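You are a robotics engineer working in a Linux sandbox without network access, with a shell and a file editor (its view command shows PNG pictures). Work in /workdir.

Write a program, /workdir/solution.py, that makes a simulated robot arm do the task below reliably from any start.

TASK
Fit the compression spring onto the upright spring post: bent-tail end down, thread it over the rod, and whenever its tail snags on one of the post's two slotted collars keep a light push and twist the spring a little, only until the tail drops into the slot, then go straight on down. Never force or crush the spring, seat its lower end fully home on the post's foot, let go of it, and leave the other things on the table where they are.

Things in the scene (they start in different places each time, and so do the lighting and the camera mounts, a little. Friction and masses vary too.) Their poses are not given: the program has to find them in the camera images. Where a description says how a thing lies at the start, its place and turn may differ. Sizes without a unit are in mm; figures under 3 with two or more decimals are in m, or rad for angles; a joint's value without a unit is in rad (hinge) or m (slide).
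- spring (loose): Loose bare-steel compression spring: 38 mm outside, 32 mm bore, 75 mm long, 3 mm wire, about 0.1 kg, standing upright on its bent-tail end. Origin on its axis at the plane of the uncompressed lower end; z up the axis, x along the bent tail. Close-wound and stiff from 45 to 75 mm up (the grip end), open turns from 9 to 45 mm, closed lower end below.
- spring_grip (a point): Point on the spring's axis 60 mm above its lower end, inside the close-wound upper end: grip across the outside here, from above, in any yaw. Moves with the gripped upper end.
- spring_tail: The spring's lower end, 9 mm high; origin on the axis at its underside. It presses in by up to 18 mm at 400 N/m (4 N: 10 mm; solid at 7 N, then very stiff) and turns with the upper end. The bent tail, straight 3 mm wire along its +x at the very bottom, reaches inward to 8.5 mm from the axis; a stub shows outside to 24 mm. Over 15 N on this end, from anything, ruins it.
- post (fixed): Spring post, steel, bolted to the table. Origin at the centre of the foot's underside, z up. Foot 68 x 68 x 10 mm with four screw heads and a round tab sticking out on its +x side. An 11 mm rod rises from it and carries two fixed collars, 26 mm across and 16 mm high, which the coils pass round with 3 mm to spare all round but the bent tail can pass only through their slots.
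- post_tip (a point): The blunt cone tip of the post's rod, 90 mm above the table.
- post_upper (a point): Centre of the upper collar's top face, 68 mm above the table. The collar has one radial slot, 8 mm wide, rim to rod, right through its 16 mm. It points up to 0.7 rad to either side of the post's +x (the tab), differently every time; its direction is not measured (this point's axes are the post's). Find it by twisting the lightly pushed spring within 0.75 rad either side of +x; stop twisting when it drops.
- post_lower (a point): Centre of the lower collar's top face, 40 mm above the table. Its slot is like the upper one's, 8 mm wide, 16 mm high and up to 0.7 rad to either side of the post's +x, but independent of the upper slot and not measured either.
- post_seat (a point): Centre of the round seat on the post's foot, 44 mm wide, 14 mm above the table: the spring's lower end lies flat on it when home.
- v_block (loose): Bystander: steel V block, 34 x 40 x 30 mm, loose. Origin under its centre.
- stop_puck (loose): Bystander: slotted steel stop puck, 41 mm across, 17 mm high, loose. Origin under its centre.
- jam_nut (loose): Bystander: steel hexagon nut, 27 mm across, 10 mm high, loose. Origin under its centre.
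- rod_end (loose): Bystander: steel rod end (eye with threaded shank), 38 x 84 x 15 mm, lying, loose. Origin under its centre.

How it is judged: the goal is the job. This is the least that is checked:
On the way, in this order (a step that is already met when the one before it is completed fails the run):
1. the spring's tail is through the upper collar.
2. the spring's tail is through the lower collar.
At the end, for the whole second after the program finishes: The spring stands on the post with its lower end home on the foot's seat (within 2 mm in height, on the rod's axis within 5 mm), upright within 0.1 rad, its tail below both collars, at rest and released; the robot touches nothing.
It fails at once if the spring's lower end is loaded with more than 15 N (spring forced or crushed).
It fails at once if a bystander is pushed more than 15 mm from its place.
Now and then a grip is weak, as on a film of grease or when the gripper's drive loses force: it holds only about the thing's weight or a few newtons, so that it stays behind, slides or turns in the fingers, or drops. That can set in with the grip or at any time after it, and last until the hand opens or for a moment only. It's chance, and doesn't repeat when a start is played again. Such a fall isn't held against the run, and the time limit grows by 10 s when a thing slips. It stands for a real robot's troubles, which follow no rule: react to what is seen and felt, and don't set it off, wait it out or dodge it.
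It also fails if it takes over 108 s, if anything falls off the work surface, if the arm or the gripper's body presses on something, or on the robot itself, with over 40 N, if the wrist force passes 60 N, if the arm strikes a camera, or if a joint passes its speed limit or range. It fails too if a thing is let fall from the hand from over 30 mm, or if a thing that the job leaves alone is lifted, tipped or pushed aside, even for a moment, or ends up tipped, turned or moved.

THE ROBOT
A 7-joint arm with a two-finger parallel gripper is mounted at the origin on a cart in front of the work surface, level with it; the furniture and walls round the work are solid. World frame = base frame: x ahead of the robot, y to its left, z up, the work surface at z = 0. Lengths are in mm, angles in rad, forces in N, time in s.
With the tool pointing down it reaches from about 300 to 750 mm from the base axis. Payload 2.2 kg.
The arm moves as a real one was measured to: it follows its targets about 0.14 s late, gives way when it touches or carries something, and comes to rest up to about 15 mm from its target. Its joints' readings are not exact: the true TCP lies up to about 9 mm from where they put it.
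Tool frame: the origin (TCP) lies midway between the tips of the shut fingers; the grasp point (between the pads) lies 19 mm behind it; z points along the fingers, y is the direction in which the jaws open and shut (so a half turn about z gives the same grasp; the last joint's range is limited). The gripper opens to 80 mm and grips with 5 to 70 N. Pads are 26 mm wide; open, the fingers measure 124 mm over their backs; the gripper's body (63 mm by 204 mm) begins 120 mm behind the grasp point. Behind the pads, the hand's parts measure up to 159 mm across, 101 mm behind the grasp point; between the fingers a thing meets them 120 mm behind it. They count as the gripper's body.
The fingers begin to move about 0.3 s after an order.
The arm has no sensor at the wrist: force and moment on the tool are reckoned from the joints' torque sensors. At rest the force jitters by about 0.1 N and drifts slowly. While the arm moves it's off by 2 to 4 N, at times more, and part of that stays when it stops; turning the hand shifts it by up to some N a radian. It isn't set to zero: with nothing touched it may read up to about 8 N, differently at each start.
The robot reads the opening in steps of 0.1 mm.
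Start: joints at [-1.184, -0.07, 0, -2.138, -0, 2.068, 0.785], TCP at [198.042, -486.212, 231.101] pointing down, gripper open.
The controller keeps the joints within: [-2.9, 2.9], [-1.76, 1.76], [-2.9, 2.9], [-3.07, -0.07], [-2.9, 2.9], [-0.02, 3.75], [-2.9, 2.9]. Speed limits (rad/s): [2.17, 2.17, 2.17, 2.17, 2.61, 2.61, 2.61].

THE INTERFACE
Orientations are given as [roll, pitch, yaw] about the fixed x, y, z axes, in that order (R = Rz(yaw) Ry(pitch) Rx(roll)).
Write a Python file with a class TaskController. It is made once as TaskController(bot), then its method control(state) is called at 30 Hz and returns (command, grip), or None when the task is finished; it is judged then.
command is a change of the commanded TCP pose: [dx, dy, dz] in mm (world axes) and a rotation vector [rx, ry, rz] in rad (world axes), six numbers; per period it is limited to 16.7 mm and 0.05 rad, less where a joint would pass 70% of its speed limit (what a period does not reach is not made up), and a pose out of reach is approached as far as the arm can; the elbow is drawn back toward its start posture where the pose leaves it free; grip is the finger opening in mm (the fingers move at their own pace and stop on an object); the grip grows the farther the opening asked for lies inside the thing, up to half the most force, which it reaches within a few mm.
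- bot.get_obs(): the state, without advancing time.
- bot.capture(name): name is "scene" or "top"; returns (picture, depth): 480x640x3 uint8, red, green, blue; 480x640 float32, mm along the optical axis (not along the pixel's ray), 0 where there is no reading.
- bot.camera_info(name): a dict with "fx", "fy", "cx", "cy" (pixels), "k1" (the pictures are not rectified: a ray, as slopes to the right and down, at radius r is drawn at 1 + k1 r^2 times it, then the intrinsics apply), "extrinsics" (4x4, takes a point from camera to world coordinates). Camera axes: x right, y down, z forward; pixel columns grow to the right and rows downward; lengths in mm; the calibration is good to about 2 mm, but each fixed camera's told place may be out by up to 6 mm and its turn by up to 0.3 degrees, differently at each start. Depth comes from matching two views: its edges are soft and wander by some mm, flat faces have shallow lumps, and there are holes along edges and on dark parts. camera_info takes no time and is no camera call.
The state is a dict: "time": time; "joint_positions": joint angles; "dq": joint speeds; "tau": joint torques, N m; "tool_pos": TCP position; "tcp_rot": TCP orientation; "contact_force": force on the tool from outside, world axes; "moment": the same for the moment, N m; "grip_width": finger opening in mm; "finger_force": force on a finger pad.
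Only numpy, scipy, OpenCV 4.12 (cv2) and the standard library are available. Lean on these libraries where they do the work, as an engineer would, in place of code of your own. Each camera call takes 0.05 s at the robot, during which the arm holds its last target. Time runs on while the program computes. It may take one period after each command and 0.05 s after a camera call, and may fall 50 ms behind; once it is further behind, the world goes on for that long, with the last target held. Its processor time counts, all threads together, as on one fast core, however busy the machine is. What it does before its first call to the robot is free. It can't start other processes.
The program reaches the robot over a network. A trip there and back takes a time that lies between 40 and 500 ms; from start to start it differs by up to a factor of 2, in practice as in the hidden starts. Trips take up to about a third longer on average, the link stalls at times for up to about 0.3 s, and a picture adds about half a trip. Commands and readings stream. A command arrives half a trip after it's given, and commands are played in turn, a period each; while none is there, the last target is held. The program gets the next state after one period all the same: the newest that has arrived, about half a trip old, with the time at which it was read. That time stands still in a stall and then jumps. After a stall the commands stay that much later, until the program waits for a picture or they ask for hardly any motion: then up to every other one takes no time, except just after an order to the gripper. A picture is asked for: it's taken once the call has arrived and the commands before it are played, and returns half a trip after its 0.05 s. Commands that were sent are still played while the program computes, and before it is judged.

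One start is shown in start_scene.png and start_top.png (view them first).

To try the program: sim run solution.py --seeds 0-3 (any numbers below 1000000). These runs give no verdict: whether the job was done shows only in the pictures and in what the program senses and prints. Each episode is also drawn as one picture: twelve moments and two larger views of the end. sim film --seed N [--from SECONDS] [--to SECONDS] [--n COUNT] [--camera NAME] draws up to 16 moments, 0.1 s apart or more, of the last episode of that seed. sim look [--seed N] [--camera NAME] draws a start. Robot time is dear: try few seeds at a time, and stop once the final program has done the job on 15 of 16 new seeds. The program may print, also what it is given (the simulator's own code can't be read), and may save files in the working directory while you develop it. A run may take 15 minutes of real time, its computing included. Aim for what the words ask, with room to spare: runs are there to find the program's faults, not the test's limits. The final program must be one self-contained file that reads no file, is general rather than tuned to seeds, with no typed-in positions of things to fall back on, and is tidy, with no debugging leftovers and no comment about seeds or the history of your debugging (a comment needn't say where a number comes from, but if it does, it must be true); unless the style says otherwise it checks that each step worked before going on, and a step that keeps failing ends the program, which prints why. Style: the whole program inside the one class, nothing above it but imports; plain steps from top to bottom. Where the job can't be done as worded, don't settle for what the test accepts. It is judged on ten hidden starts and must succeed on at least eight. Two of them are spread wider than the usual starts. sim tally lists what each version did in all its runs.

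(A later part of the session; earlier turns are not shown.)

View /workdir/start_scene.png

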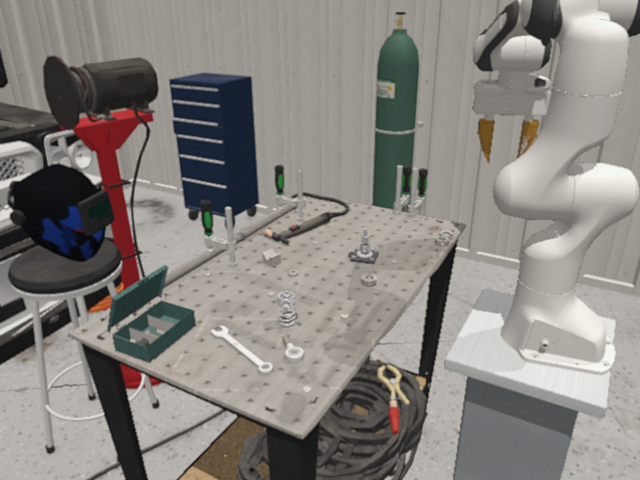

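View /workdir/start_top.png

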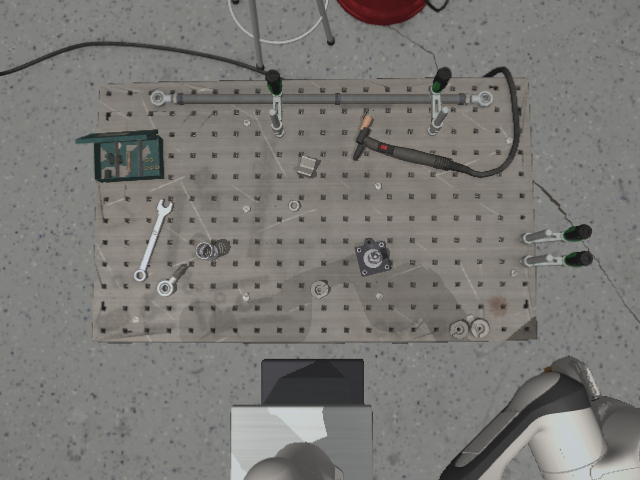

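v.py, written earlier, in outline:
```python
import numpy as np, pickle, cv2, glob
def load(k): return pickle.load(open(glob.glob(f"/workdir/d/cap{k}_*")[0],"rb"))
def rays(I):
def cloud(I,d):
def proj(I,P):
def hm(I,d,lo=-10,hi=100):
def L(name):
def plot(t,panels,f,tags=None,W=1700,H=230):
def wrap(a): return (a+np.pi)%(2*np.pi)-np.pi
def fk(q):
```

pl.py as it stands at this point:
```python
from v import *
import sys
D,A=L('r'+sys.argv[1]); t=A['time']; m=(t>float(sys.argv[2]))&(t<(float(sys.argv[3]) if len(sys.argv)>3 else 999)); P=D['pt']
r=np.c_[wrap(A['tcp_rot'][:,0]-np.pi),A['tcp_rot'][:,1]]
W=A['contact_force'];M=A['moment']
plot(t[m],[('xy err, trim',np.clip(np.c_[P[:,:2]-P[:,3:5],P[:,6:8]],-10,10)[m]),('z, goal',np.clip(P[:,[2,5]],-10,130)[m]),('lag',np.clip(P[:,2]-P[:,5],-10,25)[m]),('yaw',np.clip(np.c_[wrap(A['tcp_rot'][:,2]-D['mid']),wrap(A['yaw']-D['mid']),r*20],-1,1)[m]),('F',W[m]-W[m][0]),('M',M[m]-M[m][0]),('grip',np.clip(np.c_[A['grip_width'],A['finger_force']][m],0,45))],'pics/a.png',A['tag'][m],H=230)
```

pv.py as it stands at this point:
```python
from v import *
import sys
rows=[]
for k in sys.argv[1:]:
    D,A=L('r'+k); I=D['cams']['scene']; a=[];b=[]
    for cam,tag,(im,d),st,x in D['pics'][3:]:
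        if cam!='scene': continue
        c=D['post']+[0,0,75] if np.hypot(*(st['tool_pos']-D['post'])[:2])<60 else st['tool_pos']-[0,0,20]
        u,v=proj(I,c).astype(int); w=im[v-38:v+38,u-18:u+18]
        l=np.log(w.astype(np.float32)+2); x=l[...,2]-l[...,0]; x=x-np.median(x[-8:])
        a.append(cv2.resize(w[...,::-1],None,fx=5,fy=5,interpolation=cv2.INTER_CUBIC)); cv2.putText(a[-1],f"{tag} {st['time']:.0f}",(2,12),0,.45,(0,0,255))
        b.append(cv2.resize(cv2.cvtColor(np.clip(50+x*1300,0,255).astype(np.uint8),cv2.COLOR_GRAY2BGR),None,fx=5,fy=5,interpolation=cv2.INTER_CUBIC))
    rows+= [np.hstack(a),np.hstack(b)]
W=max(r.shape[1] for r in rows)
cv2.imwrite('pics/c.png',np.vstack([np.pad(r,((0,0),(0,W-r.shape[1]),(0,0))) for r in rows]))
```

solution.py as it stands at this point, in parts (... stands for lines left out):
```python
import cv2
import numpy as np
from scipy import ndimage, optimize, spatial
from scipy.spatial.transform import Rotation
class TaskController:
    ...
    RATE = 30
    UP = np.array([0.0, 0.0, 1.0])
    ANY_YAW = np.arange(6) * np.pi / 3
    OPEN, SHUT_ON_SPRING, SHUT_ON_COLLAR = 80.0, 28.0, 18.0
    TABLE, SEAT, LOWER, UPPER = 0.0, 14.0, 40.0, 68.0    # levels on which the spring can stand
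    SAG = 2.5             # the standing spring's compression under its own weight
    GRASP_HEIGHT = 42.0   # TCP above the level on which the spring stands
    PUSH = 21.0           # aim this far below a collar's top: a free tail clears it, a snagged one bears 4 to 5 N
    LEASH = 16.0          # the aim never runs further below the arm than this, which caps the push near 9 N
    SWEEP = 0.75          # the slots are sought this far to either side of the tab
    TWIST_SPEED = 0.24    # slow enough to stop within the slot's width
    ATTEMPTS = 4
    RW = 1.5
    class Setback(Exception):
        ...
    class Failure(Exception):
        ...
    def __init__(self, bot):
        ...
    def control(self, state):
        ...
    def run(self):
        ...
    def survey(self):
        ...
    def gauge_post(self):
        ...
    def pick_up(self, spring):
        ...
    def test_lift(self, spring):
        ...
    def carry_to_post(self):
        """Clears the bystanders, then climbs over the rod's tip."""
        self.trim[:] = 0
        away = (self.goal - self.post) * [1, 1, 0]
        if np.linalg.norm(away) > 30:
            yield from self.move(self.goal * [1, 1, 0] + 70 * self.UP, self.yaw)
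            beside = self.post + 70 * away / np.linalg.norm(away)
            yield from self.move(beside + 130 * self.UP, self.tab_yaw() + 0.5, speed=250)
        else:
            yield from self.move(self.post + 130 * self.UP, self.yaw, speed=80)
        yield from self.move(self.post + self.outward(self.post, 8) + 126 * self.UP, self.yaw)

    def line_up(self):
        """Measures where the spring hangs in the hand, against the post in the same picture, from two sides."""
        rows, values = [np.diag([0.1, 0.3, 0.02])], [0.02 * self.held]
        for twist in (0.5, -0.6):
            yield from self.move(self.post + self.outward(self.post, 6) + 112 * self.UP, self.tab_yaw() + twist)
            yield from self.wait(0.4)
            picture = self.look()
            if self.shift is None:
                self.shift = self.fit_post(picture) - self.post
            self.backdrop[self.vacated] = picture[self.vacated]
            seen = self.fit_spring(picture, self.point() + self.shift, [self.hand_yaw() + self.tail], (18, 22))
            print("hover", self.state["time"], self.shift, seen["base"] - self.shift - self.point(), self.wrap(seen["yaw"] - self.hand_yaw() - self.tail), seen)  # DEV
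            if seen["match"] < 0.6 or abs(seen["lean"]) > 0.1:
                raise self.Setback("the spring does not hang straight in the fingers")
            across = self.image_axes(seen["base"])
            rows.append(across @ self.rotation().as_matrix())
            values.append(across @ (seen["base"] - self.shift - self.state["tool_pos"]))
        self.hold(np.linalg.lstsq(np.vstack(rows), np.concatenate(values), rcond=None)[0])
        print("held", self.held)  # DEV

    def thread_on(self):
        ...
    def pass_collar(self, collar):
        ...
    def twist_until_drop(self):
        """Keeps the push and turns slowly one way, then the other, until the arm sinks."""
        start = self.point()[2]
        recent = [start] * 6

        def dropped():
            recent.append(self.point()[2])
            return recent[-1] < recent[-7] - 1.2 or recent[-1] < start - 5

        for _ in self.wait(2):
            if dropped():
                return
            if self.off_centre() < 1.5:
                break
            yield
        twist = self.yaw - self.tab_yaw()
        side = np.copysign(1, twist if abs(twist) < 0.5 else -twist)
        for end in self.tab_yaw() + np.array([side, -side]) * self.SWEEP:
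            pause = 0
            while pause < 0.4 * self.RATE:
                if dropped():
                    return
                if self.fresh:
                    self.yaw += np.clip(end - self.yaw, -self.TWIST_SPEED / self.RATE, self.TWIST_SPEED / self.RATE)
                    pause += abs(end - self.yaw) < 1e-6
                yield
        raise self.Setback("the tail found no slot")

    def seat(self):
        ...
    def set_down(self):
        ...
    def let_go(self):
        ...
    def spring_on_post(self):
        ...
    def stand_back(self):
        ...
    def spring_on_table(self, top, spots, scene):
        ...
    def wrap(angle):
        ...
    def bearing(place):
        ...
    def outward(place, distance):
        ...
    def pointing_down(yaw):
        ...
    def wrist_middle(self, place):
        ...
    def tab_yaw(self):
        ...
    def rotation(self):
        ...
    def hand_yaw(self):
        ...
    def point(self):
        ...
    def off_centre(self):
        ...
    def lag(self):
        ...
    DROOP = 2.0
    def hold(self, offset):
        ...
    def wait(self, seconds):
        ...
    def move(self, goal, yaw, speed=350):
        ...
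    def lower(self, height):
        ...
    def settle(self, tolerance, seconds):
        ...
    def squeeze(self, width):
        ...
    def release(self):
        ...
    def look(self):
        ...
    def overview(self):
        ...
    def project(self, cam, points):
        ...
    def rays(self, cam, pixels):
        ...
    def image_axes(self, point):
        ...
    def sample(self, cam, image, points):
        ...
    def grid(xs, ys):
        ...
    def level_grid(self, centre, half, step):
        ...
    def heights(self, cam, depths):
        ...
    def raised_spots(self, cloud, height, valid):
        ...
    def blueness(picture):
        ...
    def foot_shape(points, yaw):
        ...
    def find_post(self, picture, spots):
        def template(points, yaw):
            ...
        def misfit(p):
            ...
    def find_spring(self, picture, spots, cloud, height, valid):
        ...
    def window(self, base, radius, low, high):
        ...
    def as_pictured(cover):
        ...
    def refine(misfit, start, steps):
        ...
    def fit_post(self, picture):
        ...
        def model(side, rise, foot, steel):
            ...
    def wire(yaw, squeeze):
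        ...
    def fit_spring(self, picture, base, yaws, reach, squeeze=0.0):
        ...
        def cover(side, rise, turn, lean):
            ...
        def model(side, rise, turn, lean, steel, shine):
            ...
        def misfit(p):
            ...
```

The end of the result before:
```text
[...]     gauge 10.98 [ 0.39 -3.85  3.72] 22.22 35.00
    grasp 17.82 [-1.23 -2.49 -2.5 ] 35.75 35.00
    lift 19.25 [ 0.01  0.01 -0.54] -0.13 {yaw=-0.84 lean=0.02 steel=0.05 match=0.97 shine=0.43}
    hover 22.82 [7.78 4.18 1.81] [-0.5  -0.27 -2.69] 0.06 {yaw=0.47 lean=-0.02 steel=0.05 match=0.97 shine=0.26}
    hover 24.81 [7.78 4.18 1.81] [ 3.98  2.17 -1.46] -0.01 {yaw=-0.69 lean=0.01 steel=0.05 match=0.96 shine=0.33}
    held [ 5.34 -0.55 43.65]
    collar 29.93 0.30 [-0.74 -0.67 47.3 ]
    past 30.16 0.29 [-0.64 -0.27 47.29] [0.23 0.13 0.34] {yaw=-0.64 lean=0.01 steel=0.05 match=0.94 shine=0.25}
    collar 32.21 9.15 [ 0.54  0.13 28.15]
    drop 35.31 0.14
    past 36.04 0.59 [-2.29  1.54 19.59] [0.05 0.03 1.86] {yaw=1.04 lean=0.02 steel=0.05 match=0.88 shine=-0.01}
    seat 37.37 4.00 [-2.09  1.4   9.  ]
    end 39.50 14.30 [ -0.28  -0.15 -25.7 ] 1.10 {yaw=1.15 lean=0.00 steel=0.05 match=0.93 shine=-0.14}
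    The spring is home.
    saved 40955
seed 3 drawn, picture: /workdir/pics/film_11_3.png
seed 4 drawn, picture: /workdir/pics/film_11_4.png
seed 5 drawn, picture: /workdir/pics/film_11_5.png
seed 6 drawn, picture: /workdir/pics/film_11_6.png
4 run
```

```bash
cd /workdir; python3 - <<'E'
from v import *
r=[]
for k,yaw,p in ((42516,.355,(606.5,-115.9)),(41143,-.33,(597.6,-195.6)),(42668,.07,(517.5,-193.1)),(42735,-.34,(533.7,-274.9)),(40176,-.17,(545,-90.8)),(40955,-.09,(608.8,-126.4))):
    D,A=L(f'r{k}'); im=D['pics'][0][2][0]; g=np.arange(-20,20,.14); a,b=np.meshgrid(g,g); x,y=-b,-a
    P=np.dstack([p[0]+x*np.cos(yaw)-y*np.sin(yaw),p[1]+x*np.sin(yaw)+y*np.cos(yaw),0*x+65])
    r.append(cv2.remap(im[...,::-1].copy(),proj(D['cams']['top'],P).astype(np.float32),None,cv2.INTER_CUBIC))
cv2.imwrite('pics/c.png',np.hstack(r))
E
sed 's/for twist in (0.5, -0.6)/for twist in (-0.5, 0.6)/; s/self.tab_yaw() + 0.5, speed=250/self.tab_yaw() - 0.5, speed=250/' solution.py | cat - dev.py > r.py; sim run r.py --seeds 3-4 | grep -v -e gauge -e survey; python3 pl.py 42735 24
```

View /workdir/pics/c.png

View /workdir/pics/a.png

```text
seed 3: ran (41.93 s, 1.47 s of it while the program computed)
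  peaks (forces smoothed over 0.04 s; joint_speed as a share of its limit): {'wrist_N': 4.55, 'joint_speed': 0.53}
  printed:
    grasp 16.55 [-0.09 -2.39 -2.5 ] 35.96 35.00
    lift 17.88 [-1.28 -0.78 -0.79] 0.03 {yaw=2.76 lean=0.01 steel=0.05 match=0.93 shine=-0.34}
    hover 22.89 [5.08 2.3  0.14] [-1.42 -0.65  2.29] 0.18 {yaw=-0.25 lean=-0.02 steel=0.06 match=0.92 shine=-0.83}
    hover 24.90 [5.08 2.3  0.14] [0.05 0.02 2.37] 0.24 {yaw=0.89 lean=-0.02 steel=0.05 match=0.89 shine=-0.50}
    held [ 1.53  0.86 42.08]
    collar 30.50 9.91 [ 0.45 -0.24 56.91]
    drop 33.69 -0.17
    past 34.47 2.27 [-2.33 -0.53 49.27] [ 0.34  0.16 -1.08] {yaw=-0.17 lean=0.00 steel=0.05 match=0.91 shine=-0.68}
    collar 36.47 0.87 [-0.2   0.85 19.87]
    past 36.73 0.87 [-0.17  0.87 19.87] [ 0.54  0.25 -1.64] {yaw=-0.18 lean=0.02 steel=0.05 match=0.85 shine=-0.14}
    seat 37.99 5.18 [ 0.47  0.52 10.18]
    end 40.20 13.99 [  0.71   0.33 -26.01] 0.06 {yaw=-0.05 lean=0.01 steel=0.05 match=0.87 shine=-0.73}
    The spring is home.
    saved 42668
seed 4: ran (44.0 s, 1.05 s of it while the program computed)
  peaks (forces smoothed over 0.04 s; joint_speed as a share of its limit): {'wrist_N': 9.76, 'joint_speed': 0.51}
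  printed:
    grasp 18.70 [ 2.8 -1.8 -2.5] 35.75 35.00
    lift 20.27 [-2.21 -1.21  0.4 ] -0.03 {yaw=0.91 lean=-0.00 steel=0.07 match=0.97 shine=-0.09}
    hover 24.20 [3.4  1.47 0.92] [ 1.89  0.82 -1.29] -0.21 {yaw=-1.05 lean=-0.01 steel=0.08 match=0.90 shine=-0.20}
    hover 26.19 [3.4  1.47 0.92] [ 1.22  0.53 -1.89] -0.03 {yaw=0.21 lean=0.04 steel=0.08 match=0.91 shine=-0.42}
    held [ 1.84  0.97 46.29]
    collar 32.07 8.92 [ 0.3  -0.68 55.92]
    drop 35.24 -0.16
    past 36.05 0.79 [-1.34 -0.12 47.79] [ 0.31  0.13 -1.05] {yaw=-0.24 lean=0.02 steel=0.08 match=0.87 shine=-0.44}
    collar 38.17 2.10 [-1.07  0.29 21.1 ]
    past 38.65 2.09 [-1.06  0.32 21.09] [ 1.29  0.56 -0.69] {yaw=-0.37 lean=0.04 steel=0.07 match=0.86 shine=-0.26}
    seat 39.98 4.26 [-0.05  0.4   9.26]
    end 42.24 11.57 [  1.15   0.5  -28.43] 0.04 {yaw=-0.45 lean=0.01 steel=0.07 match=0.91 shine=-0.33}
    The spring is home.
    saved 42735
seed 3 drawn, picture: /workdir/pics/film_13_3.png
seed 4 drawn, picture: /workdir/pics/film_13_4.png
2 run
```

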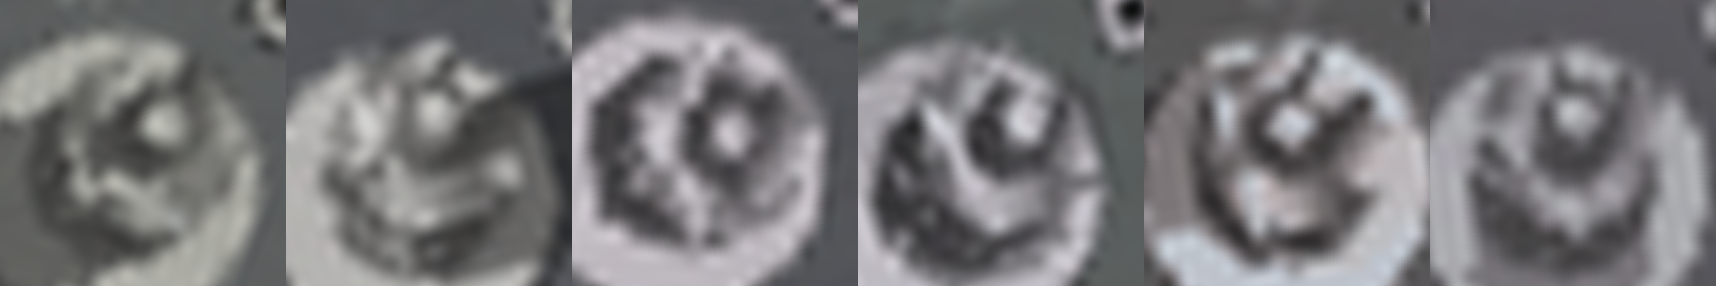

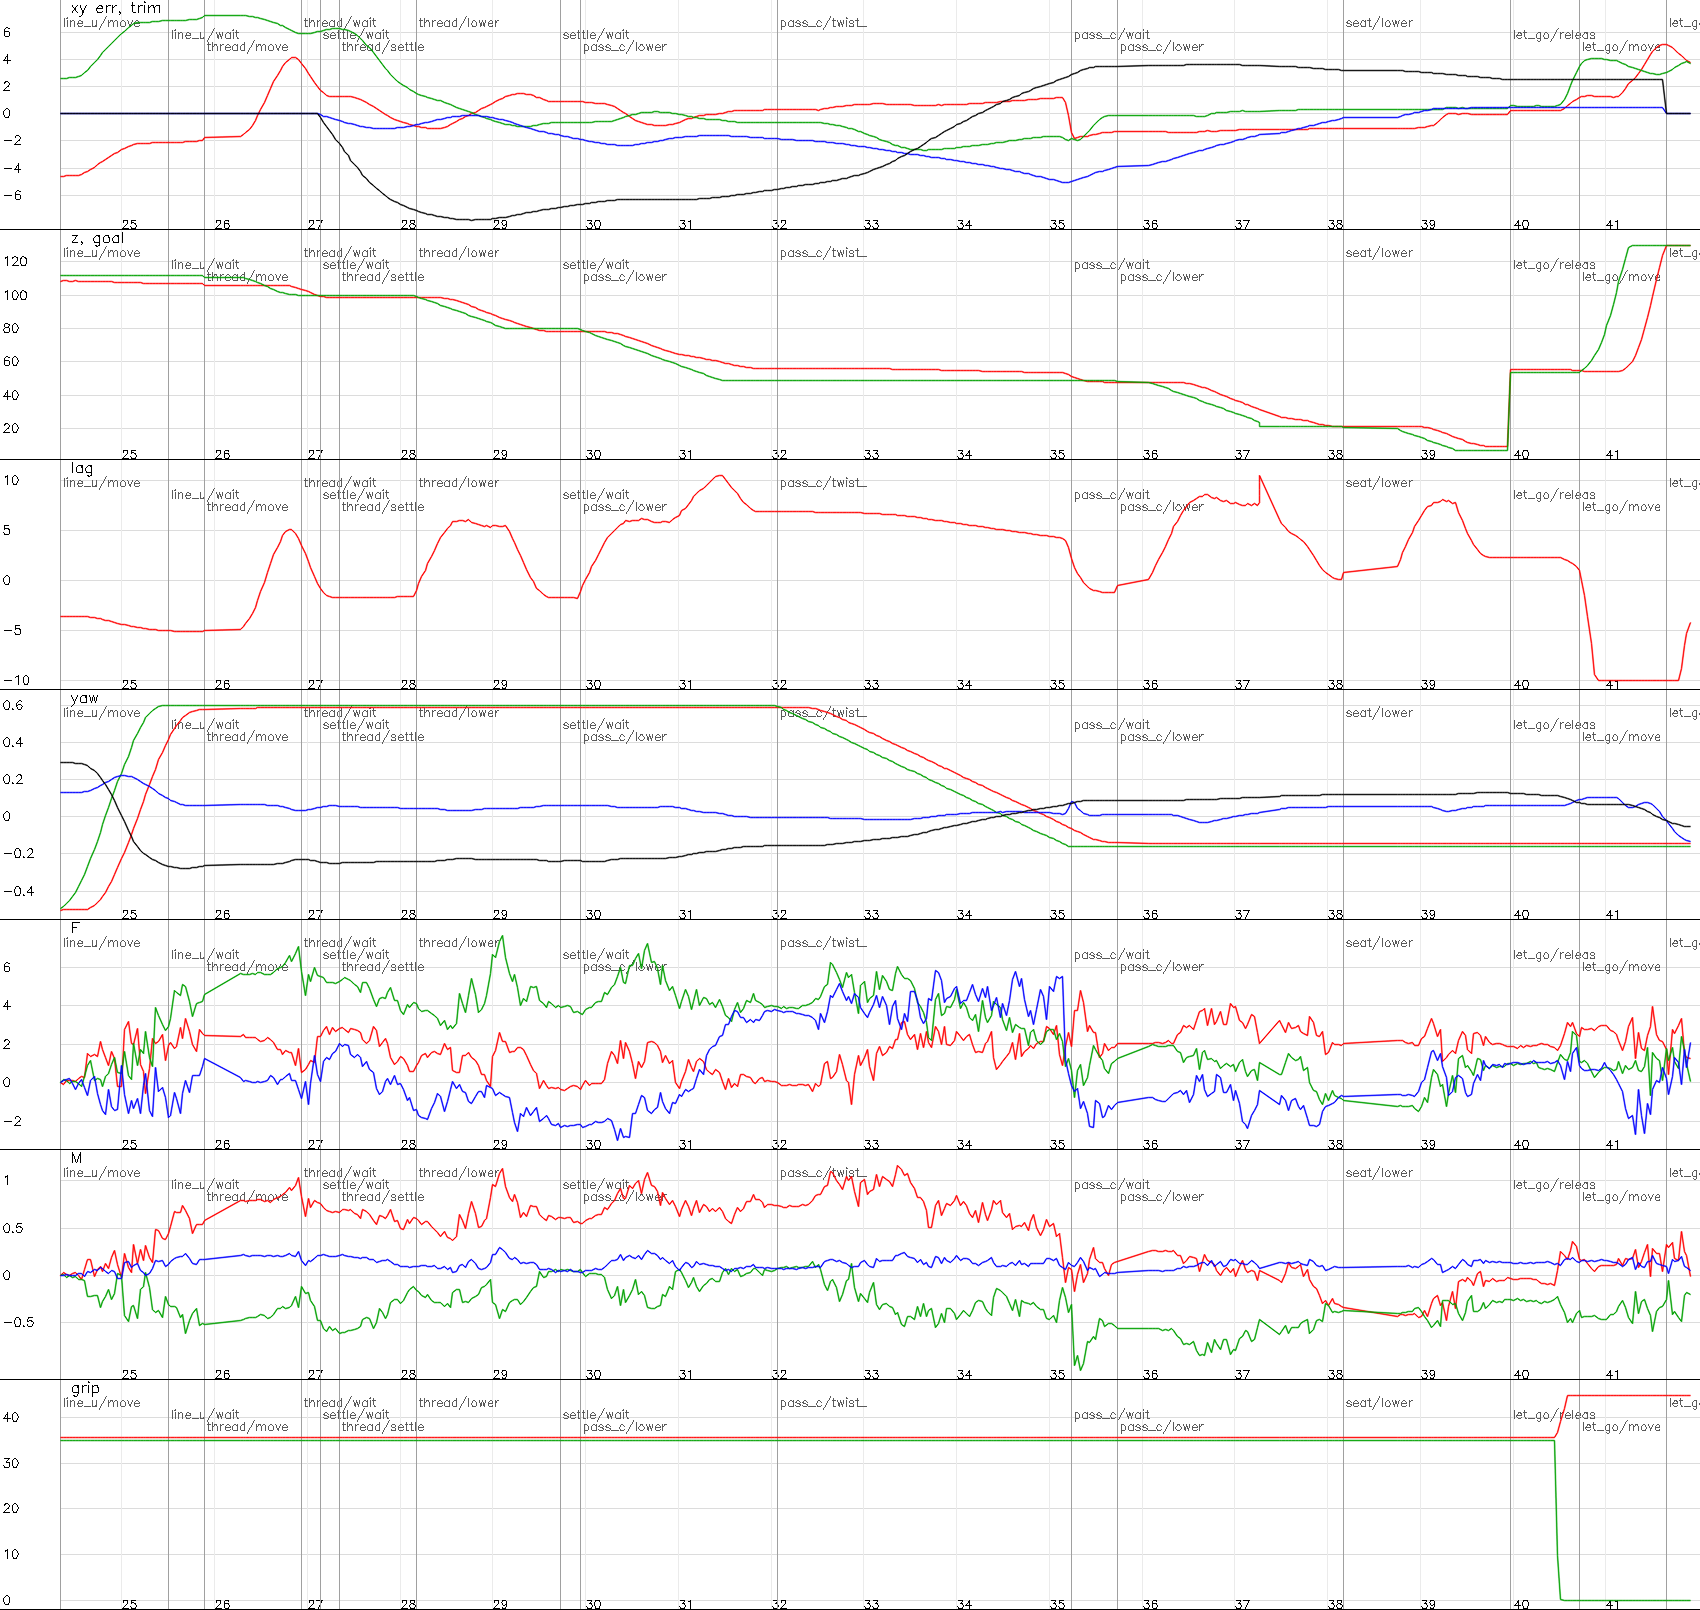

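```bash
cd /workdir; python3 - <<'E'
s=open('solution.py').read()
s=s.replace('''        start = self.point()[2]
        recent = [start] * 6
''','''        recent = [self.point()[2]] * 6
''').replace("recent[-1] < start - 5","self.lag() < 1.5")
open('solution.py','w').write(s)
E
cat > flt.py <<'E'
def _fault(s,r):
    k=int(s.cams['top']['extrinsics'][0,3]*100); f=FAULTS.get(k); t=s.state["time"]; F=s.fs
    if not f or F.get("done"): return r
    cond,width,dur=f
    if "t0" not in F and cond(s,s.where()): F["t0"]=t; print("FAULT",t,s.where(),s.point())
    if "t0" in F:
        if r[1]>60 or t>F["t0"]+dur: F["done"]=1
        else: return r[0],width
    return r
TaskController.fault=_fault
E
cat > f1.py <<'E'
FAULTS={42516:(lambda s,w:w.startswith("thread") and s.point()[2]<85,37.85,99),
 42668:(lambda s,w:w.startswith("pass_c") and s.support[2]<50,37.85,99),
 42735:(lambda s,w:w.startswith("carry") and np.linalg.norm((s.point()-s.post)[:2])<230,46,.5),
 40176:(lambda s,w:w.startswith("test_l"),37.97,99)}
E
cat solution.py dev.py f1.py flt.py > r.py; sim run r.py --seeds 1,3,4,5 | grep -v -e gauge
```

```text
seed 1: ran (40.05 s, 1.25 s of it while the program computed)
  peaks (forces smoothed over 0.04 s; joint_speed as a share of its limit): {'wrist_N': 9.86, 'joint_speed': 0.51}
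  printed:
    survey [ 606.55 -115.86   -2.45] 0.36 [473.2   45.44  -2.08] {yaw=0.67 lean=0.01 steel=0.08 match=0.97 shine=-0.00} [(0.67, 259.9), (0.82, 260.9), (1.24, 263.6), (2.04, 277.9), (-0.97, 293.8), (0.64, 260.0)]
    grasp 17.88 [-1.17 -0.77 -2.5 ] 35.75 35.00
    lift 19.22 [-2.98 -1.53  0.53] 0.03 {yaw=0.69 lean=-0.01 steel=0.09 match=0.97 shine=-0.23}
    hover 22.44 [ 5.06  2.76 -7.92] [-0.37 -0.2  -0.76] 0.03 {yaw=0.88 lean=-0.01 steel=0.08 match=0.97 shine=0.08}
    hover 24.43 [ 5.06  2.76 -7.92] [ 0.05  0.03 -0.48] 0.12 {yaw=-0.10 lean=-0.00 steel=0.09 match=0.97 shine=-0.11}
    held [ 0.4  -0.23 45.11]
    FAULT 26.57 thread/lower [ 612.85 -128.86   84.43]
    collar 29.51 2.65 [ 0.13  0.29 49.65]
    past 29.78 2.56 [-0.1  -0.25 49.56] [ 1.29  0.71 -0.74] {yaw=-0.40 lean=-0.02 steel=0.08 match=0.94 shine=-0.12}
    collar 31.84 5.13 [-0.01 -0.06 24.13]
    drop 33.47 -0.21
    past 34.24 0.33 [-1.    0.32 19.33] [ 0.65  0.36 10.45] {yaw=0.69 lean=0.02 steel=0.08 match=0.95 shine=-0.11}
    seat 36.12 4.64 [0.1  0.29 9.64]
    end 38.33 15.77 [  1.13   0.62 -24.23] 1.51 {yaw=1.66 lean=0.01 steel=0.08 match=0.93 shine=-0.01}
    The spring is home.
    saved 42516
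seed 3: ran (39.76 s, 1.24 s of it while the program computed)
  peaks (forces smoothed over 0.04 s; joint_speed as a share of its limit): {'wrist_N': 4.54, 'joint_speed': 0.53}
  printed:
    survey [ 517.45 -193.13   -2.97] 0.07 [551.09  49.25  -3.76] {yaw=2.73 lean=-0.01 steel=0.05 match=0.95 shine=0.04} [(2.19, 60.7), (2.56, 59.1), (2.73, 58.5), (2.72, 58.5), (3.0, 60.1), (-2.46, 65.8)]
    grasp 16.19 [-0.1 -2.4 -2.5] 35.96 35.00
    lift 17.52 [-0.89 -0.54 -0.62] 0.10 {yaw=2.83 lean=0.03 steel=0.05 match=0.93 shine=-0.30}
    hover 21.82 [4.82 2.18 0.37] [0.64 0.29 2.54] 0.26 {yaw=0.82 lean=0.02 steel=0.06 match=0.90 shine=-0.77}
    hover 23.82 [4.82 2.18 0.37] [-0.99 -0.45  2.08] 0.14 {yaw=-0.38 lean=-0.02 steel=0.06 match=0.90 shine=-0.81}
    held [ 1.74  0.13 42.15]
    collar 29.07 1.01 [ 0.04  0.09 48.01]
    past 29.33 1.01 [ 0.06  0.14 48.01] [-0.15 -0.07 -1.1 ] {yaw=-0.41 lean=0.01 steel=0.05 match=0.85 shine=-0.60}
    FAULT 29.33 pass_c/lower [ 518.04 -193.25   48.01]
    collar 31.33 9.74 [ 0.9  -0.1  28.74]
    drop 33.73 -0.02
    past 34.49 1.24 [-2.68  1.9  20.24] [ 0.11  0.05 -0.25] {yaw=-0.67 lean=0.02 steel=0.05 match=0.87 shine=-0.11}
    seat 35.81 4.38 [-1.7   0.5   9.38]
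    end 37.98 14.01 [ -1.5   -0.69 -25.99] -0.07 {yaw=-0.03 lean=-0.00 steel=0.05 match=0.89 shine=-0.67}
    The spring is home.
    saved 42668
seed 4: ran (77.48 s, 2.3 s of it while the program computed)
  peaks (forces smoothed over 0.04 s; joint_speed as a share of its limit): {'wrist_N': 9.76, 'joint_speed': 0.63}
  printed:
    survey [ 533.74 -274.92   -4.24] -0.34 [487.89  77.12  -4.11] {yaw=0.93 lean=0.00 steel=0.07 match=0.97 shine=0.19} [(0.93, 64.2), (0.93, 64.2), (1.68, 69.8), (2.24, 78.8), (2.86, 88.5), (1.01, 64.4)]
    grasp 18.58 [ 2.44 -1.85 -2.5 ] 35.75 35.00
    lift 20.13 [-2.36 -1.29  0.38] -0.06 {yaw=0.88 lean=-0.00 steel=0.07 match=0.97 shine=-0.10}
    FAULT 21.63 carry_/move [510.48 -60.25  86.21]
    Setback at 23 s: the spring has left the fingers
    survey [ 533.74 -274.92   -4.24] -0.34 [ 514.13 -209.42   -4.17] {yaw=2.10 lean=0.03 steel=0.07 match=0.89 shine=1.63} [(0.17, 200.6), (1.63, 198.8), (2.1, 198.5), (2.57, 200.2), (-1.92, 205.1), (0.07, 200.7)]
    grasp 33.34 [-1.35 -2.09 -2.5 ] 35.85 35.00
    lift 34.71 [-2.02 -0.89  1.64] 0.12 {yaw=2.21 lean=0.11 steel=0.06 match=1.00 shine=5.03}
    Setback at 35 s: the spring slipped as it was lifted
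    survey [ 533.74 -274.92   -4.24] -0.34 [ 514.01 -212.02   -4.19] {yaw=1.54 lean=0.02 steel=0.07 match=0.89 shine=1.67} [(-0.01, 190.3), (1.54, 188.3), (2.06, 189.0), (2.59, 190.5), (-2.13, 193.5), (-0.92, 190.7)]
    grasp 48.63 [-0.08  1.59 -2.5 ] 35.85 35.00
    lift 50.00 [-4.3  -1.91  4.96] -0.10 {yaw=1.44 lean=-0.16 steel=0.07 match=1.00 shine=8.42}
    Setback at 50 s: the spring slipped as it was lifted
    survey [ 533.74 -274.92   -4.24] -0.34 [ 516.18 -209.39   -4.24] {yaw=1.34 lean=0.02 steel=0.07 match=0.89 shine=1.39} [(0.17, 200.2), (1.34, 199.0), (2.16, 200.0), (3.0, 203.1), (-1.74, 202.9), (-1.14, 201.1)]
    grasp 65.08 [-0.63  0.47 -2.5 ] 35.85 35.00
    lift 66.44 [-2.76 -1.23  5.32] 0.40 {yaw=1.74 lean=-0.06 steel=0.06 match=1.00 shine=6.80}
    Setback at 66 s: the spring slipped as it was lifted
    survey [ 533.74 -274.92   -4.24] -0.34 [ 517.47 -209.58   -4.34] {yaw=1.63 lean=0.03 steel=0.07 match=0.89 shine=1.56} [(0.33, 201.4), (1.63, 198.5), (2.07, 199.1), (2.4, 199.8), (-2.06, 203.2), (-0.8, 202.3)]
    Stopped: the spring is not home after 4 attempts
    saved 42735
seed 5: ran (38.39 s, 1.01 s of it while the program computed)
  peaks (forces smoothed over 0.04 s; joint_speed as a share of its limit): {'wrist_N': 5.91, 'joint_speed': 0.53}
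  printed:
    survey [544.96 -90.84  -4.27] -0.17 [453.33  82.36  -4.4 ] {yaw=1.84 lean=0.01 steel=0.06 match=0.93 shine=0.01} [(1.93, 358.5), (1.93, 358.4), (1.84, 358.1), (2.25, 362.7), (2.5, 366.3), (-0.49, 390.4)]
    grasp 18.49 [-1.87 -0.55 -2.5 ] 35.75 35.00
    FAULT 18.49 test_l/move [454.43  76.11  -2.5 ]
    lift 19.86 [-0.33 -0.17  1.09] -0.09 {yaw=1.75 lean=-0.01 steel=0.06 match=0.89 shine=-0.33}
    hover 23.49 [6.19 3.15 1.74] [0.75 0.39 1.13] 0.10 {yaw=0.42 lean=-0.03 steel=0.06 match=0.90 shine=-0.20}
    hover 25.50 [6.19 3.15 1.74] [-3.05 -1.57 -0.02] 0.02 {yaw=-0.73 lean=-0.04 steel=0.06 match=0.84 shine=-0.14}
    held [-4.13  1.21 45.78]
    collar 30.79 0.94 [ 0.02  0.06 47.94]
    past 31.04 0.95 [ 0.04  0.1  47.95] [-0.62 -0.32  0.64] {yaw=-0.18 lean=-0.02 steel=0.06 match=0.83 shine=-0.10}
    collar 33.04 1.00 [-0.18 -0.22 20.  ]
    past 33.28 0.99 [-0.17 -0.15 19.99] [-1.8  -0.93 -1.61] {yaw=-0.98 lean=-0.04 steel=0.06 match=0.73 shine=-0.03}
    seat 34.61 4.17 [-0.22 -0.11  9.17]
    end 36.75 12.65 [ -1.76  -0.91 -27.35] -0.05 {yaw=-0.82 lean=-0.02 steel=0.06 match=0.89 shine=0.09}
    The spring is home.
    saved 40176
seed 1 drawn, picture: /workdir/pics/film_17_1.png
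seed 3 drawn, picture: /workdir/pics/film_17_3.png
seed 4 drawn, picture: /workdir/pics/film_17_4.png
seed 5 drawn, picture: /workdir/pics/film_17_5.png
4 run
```

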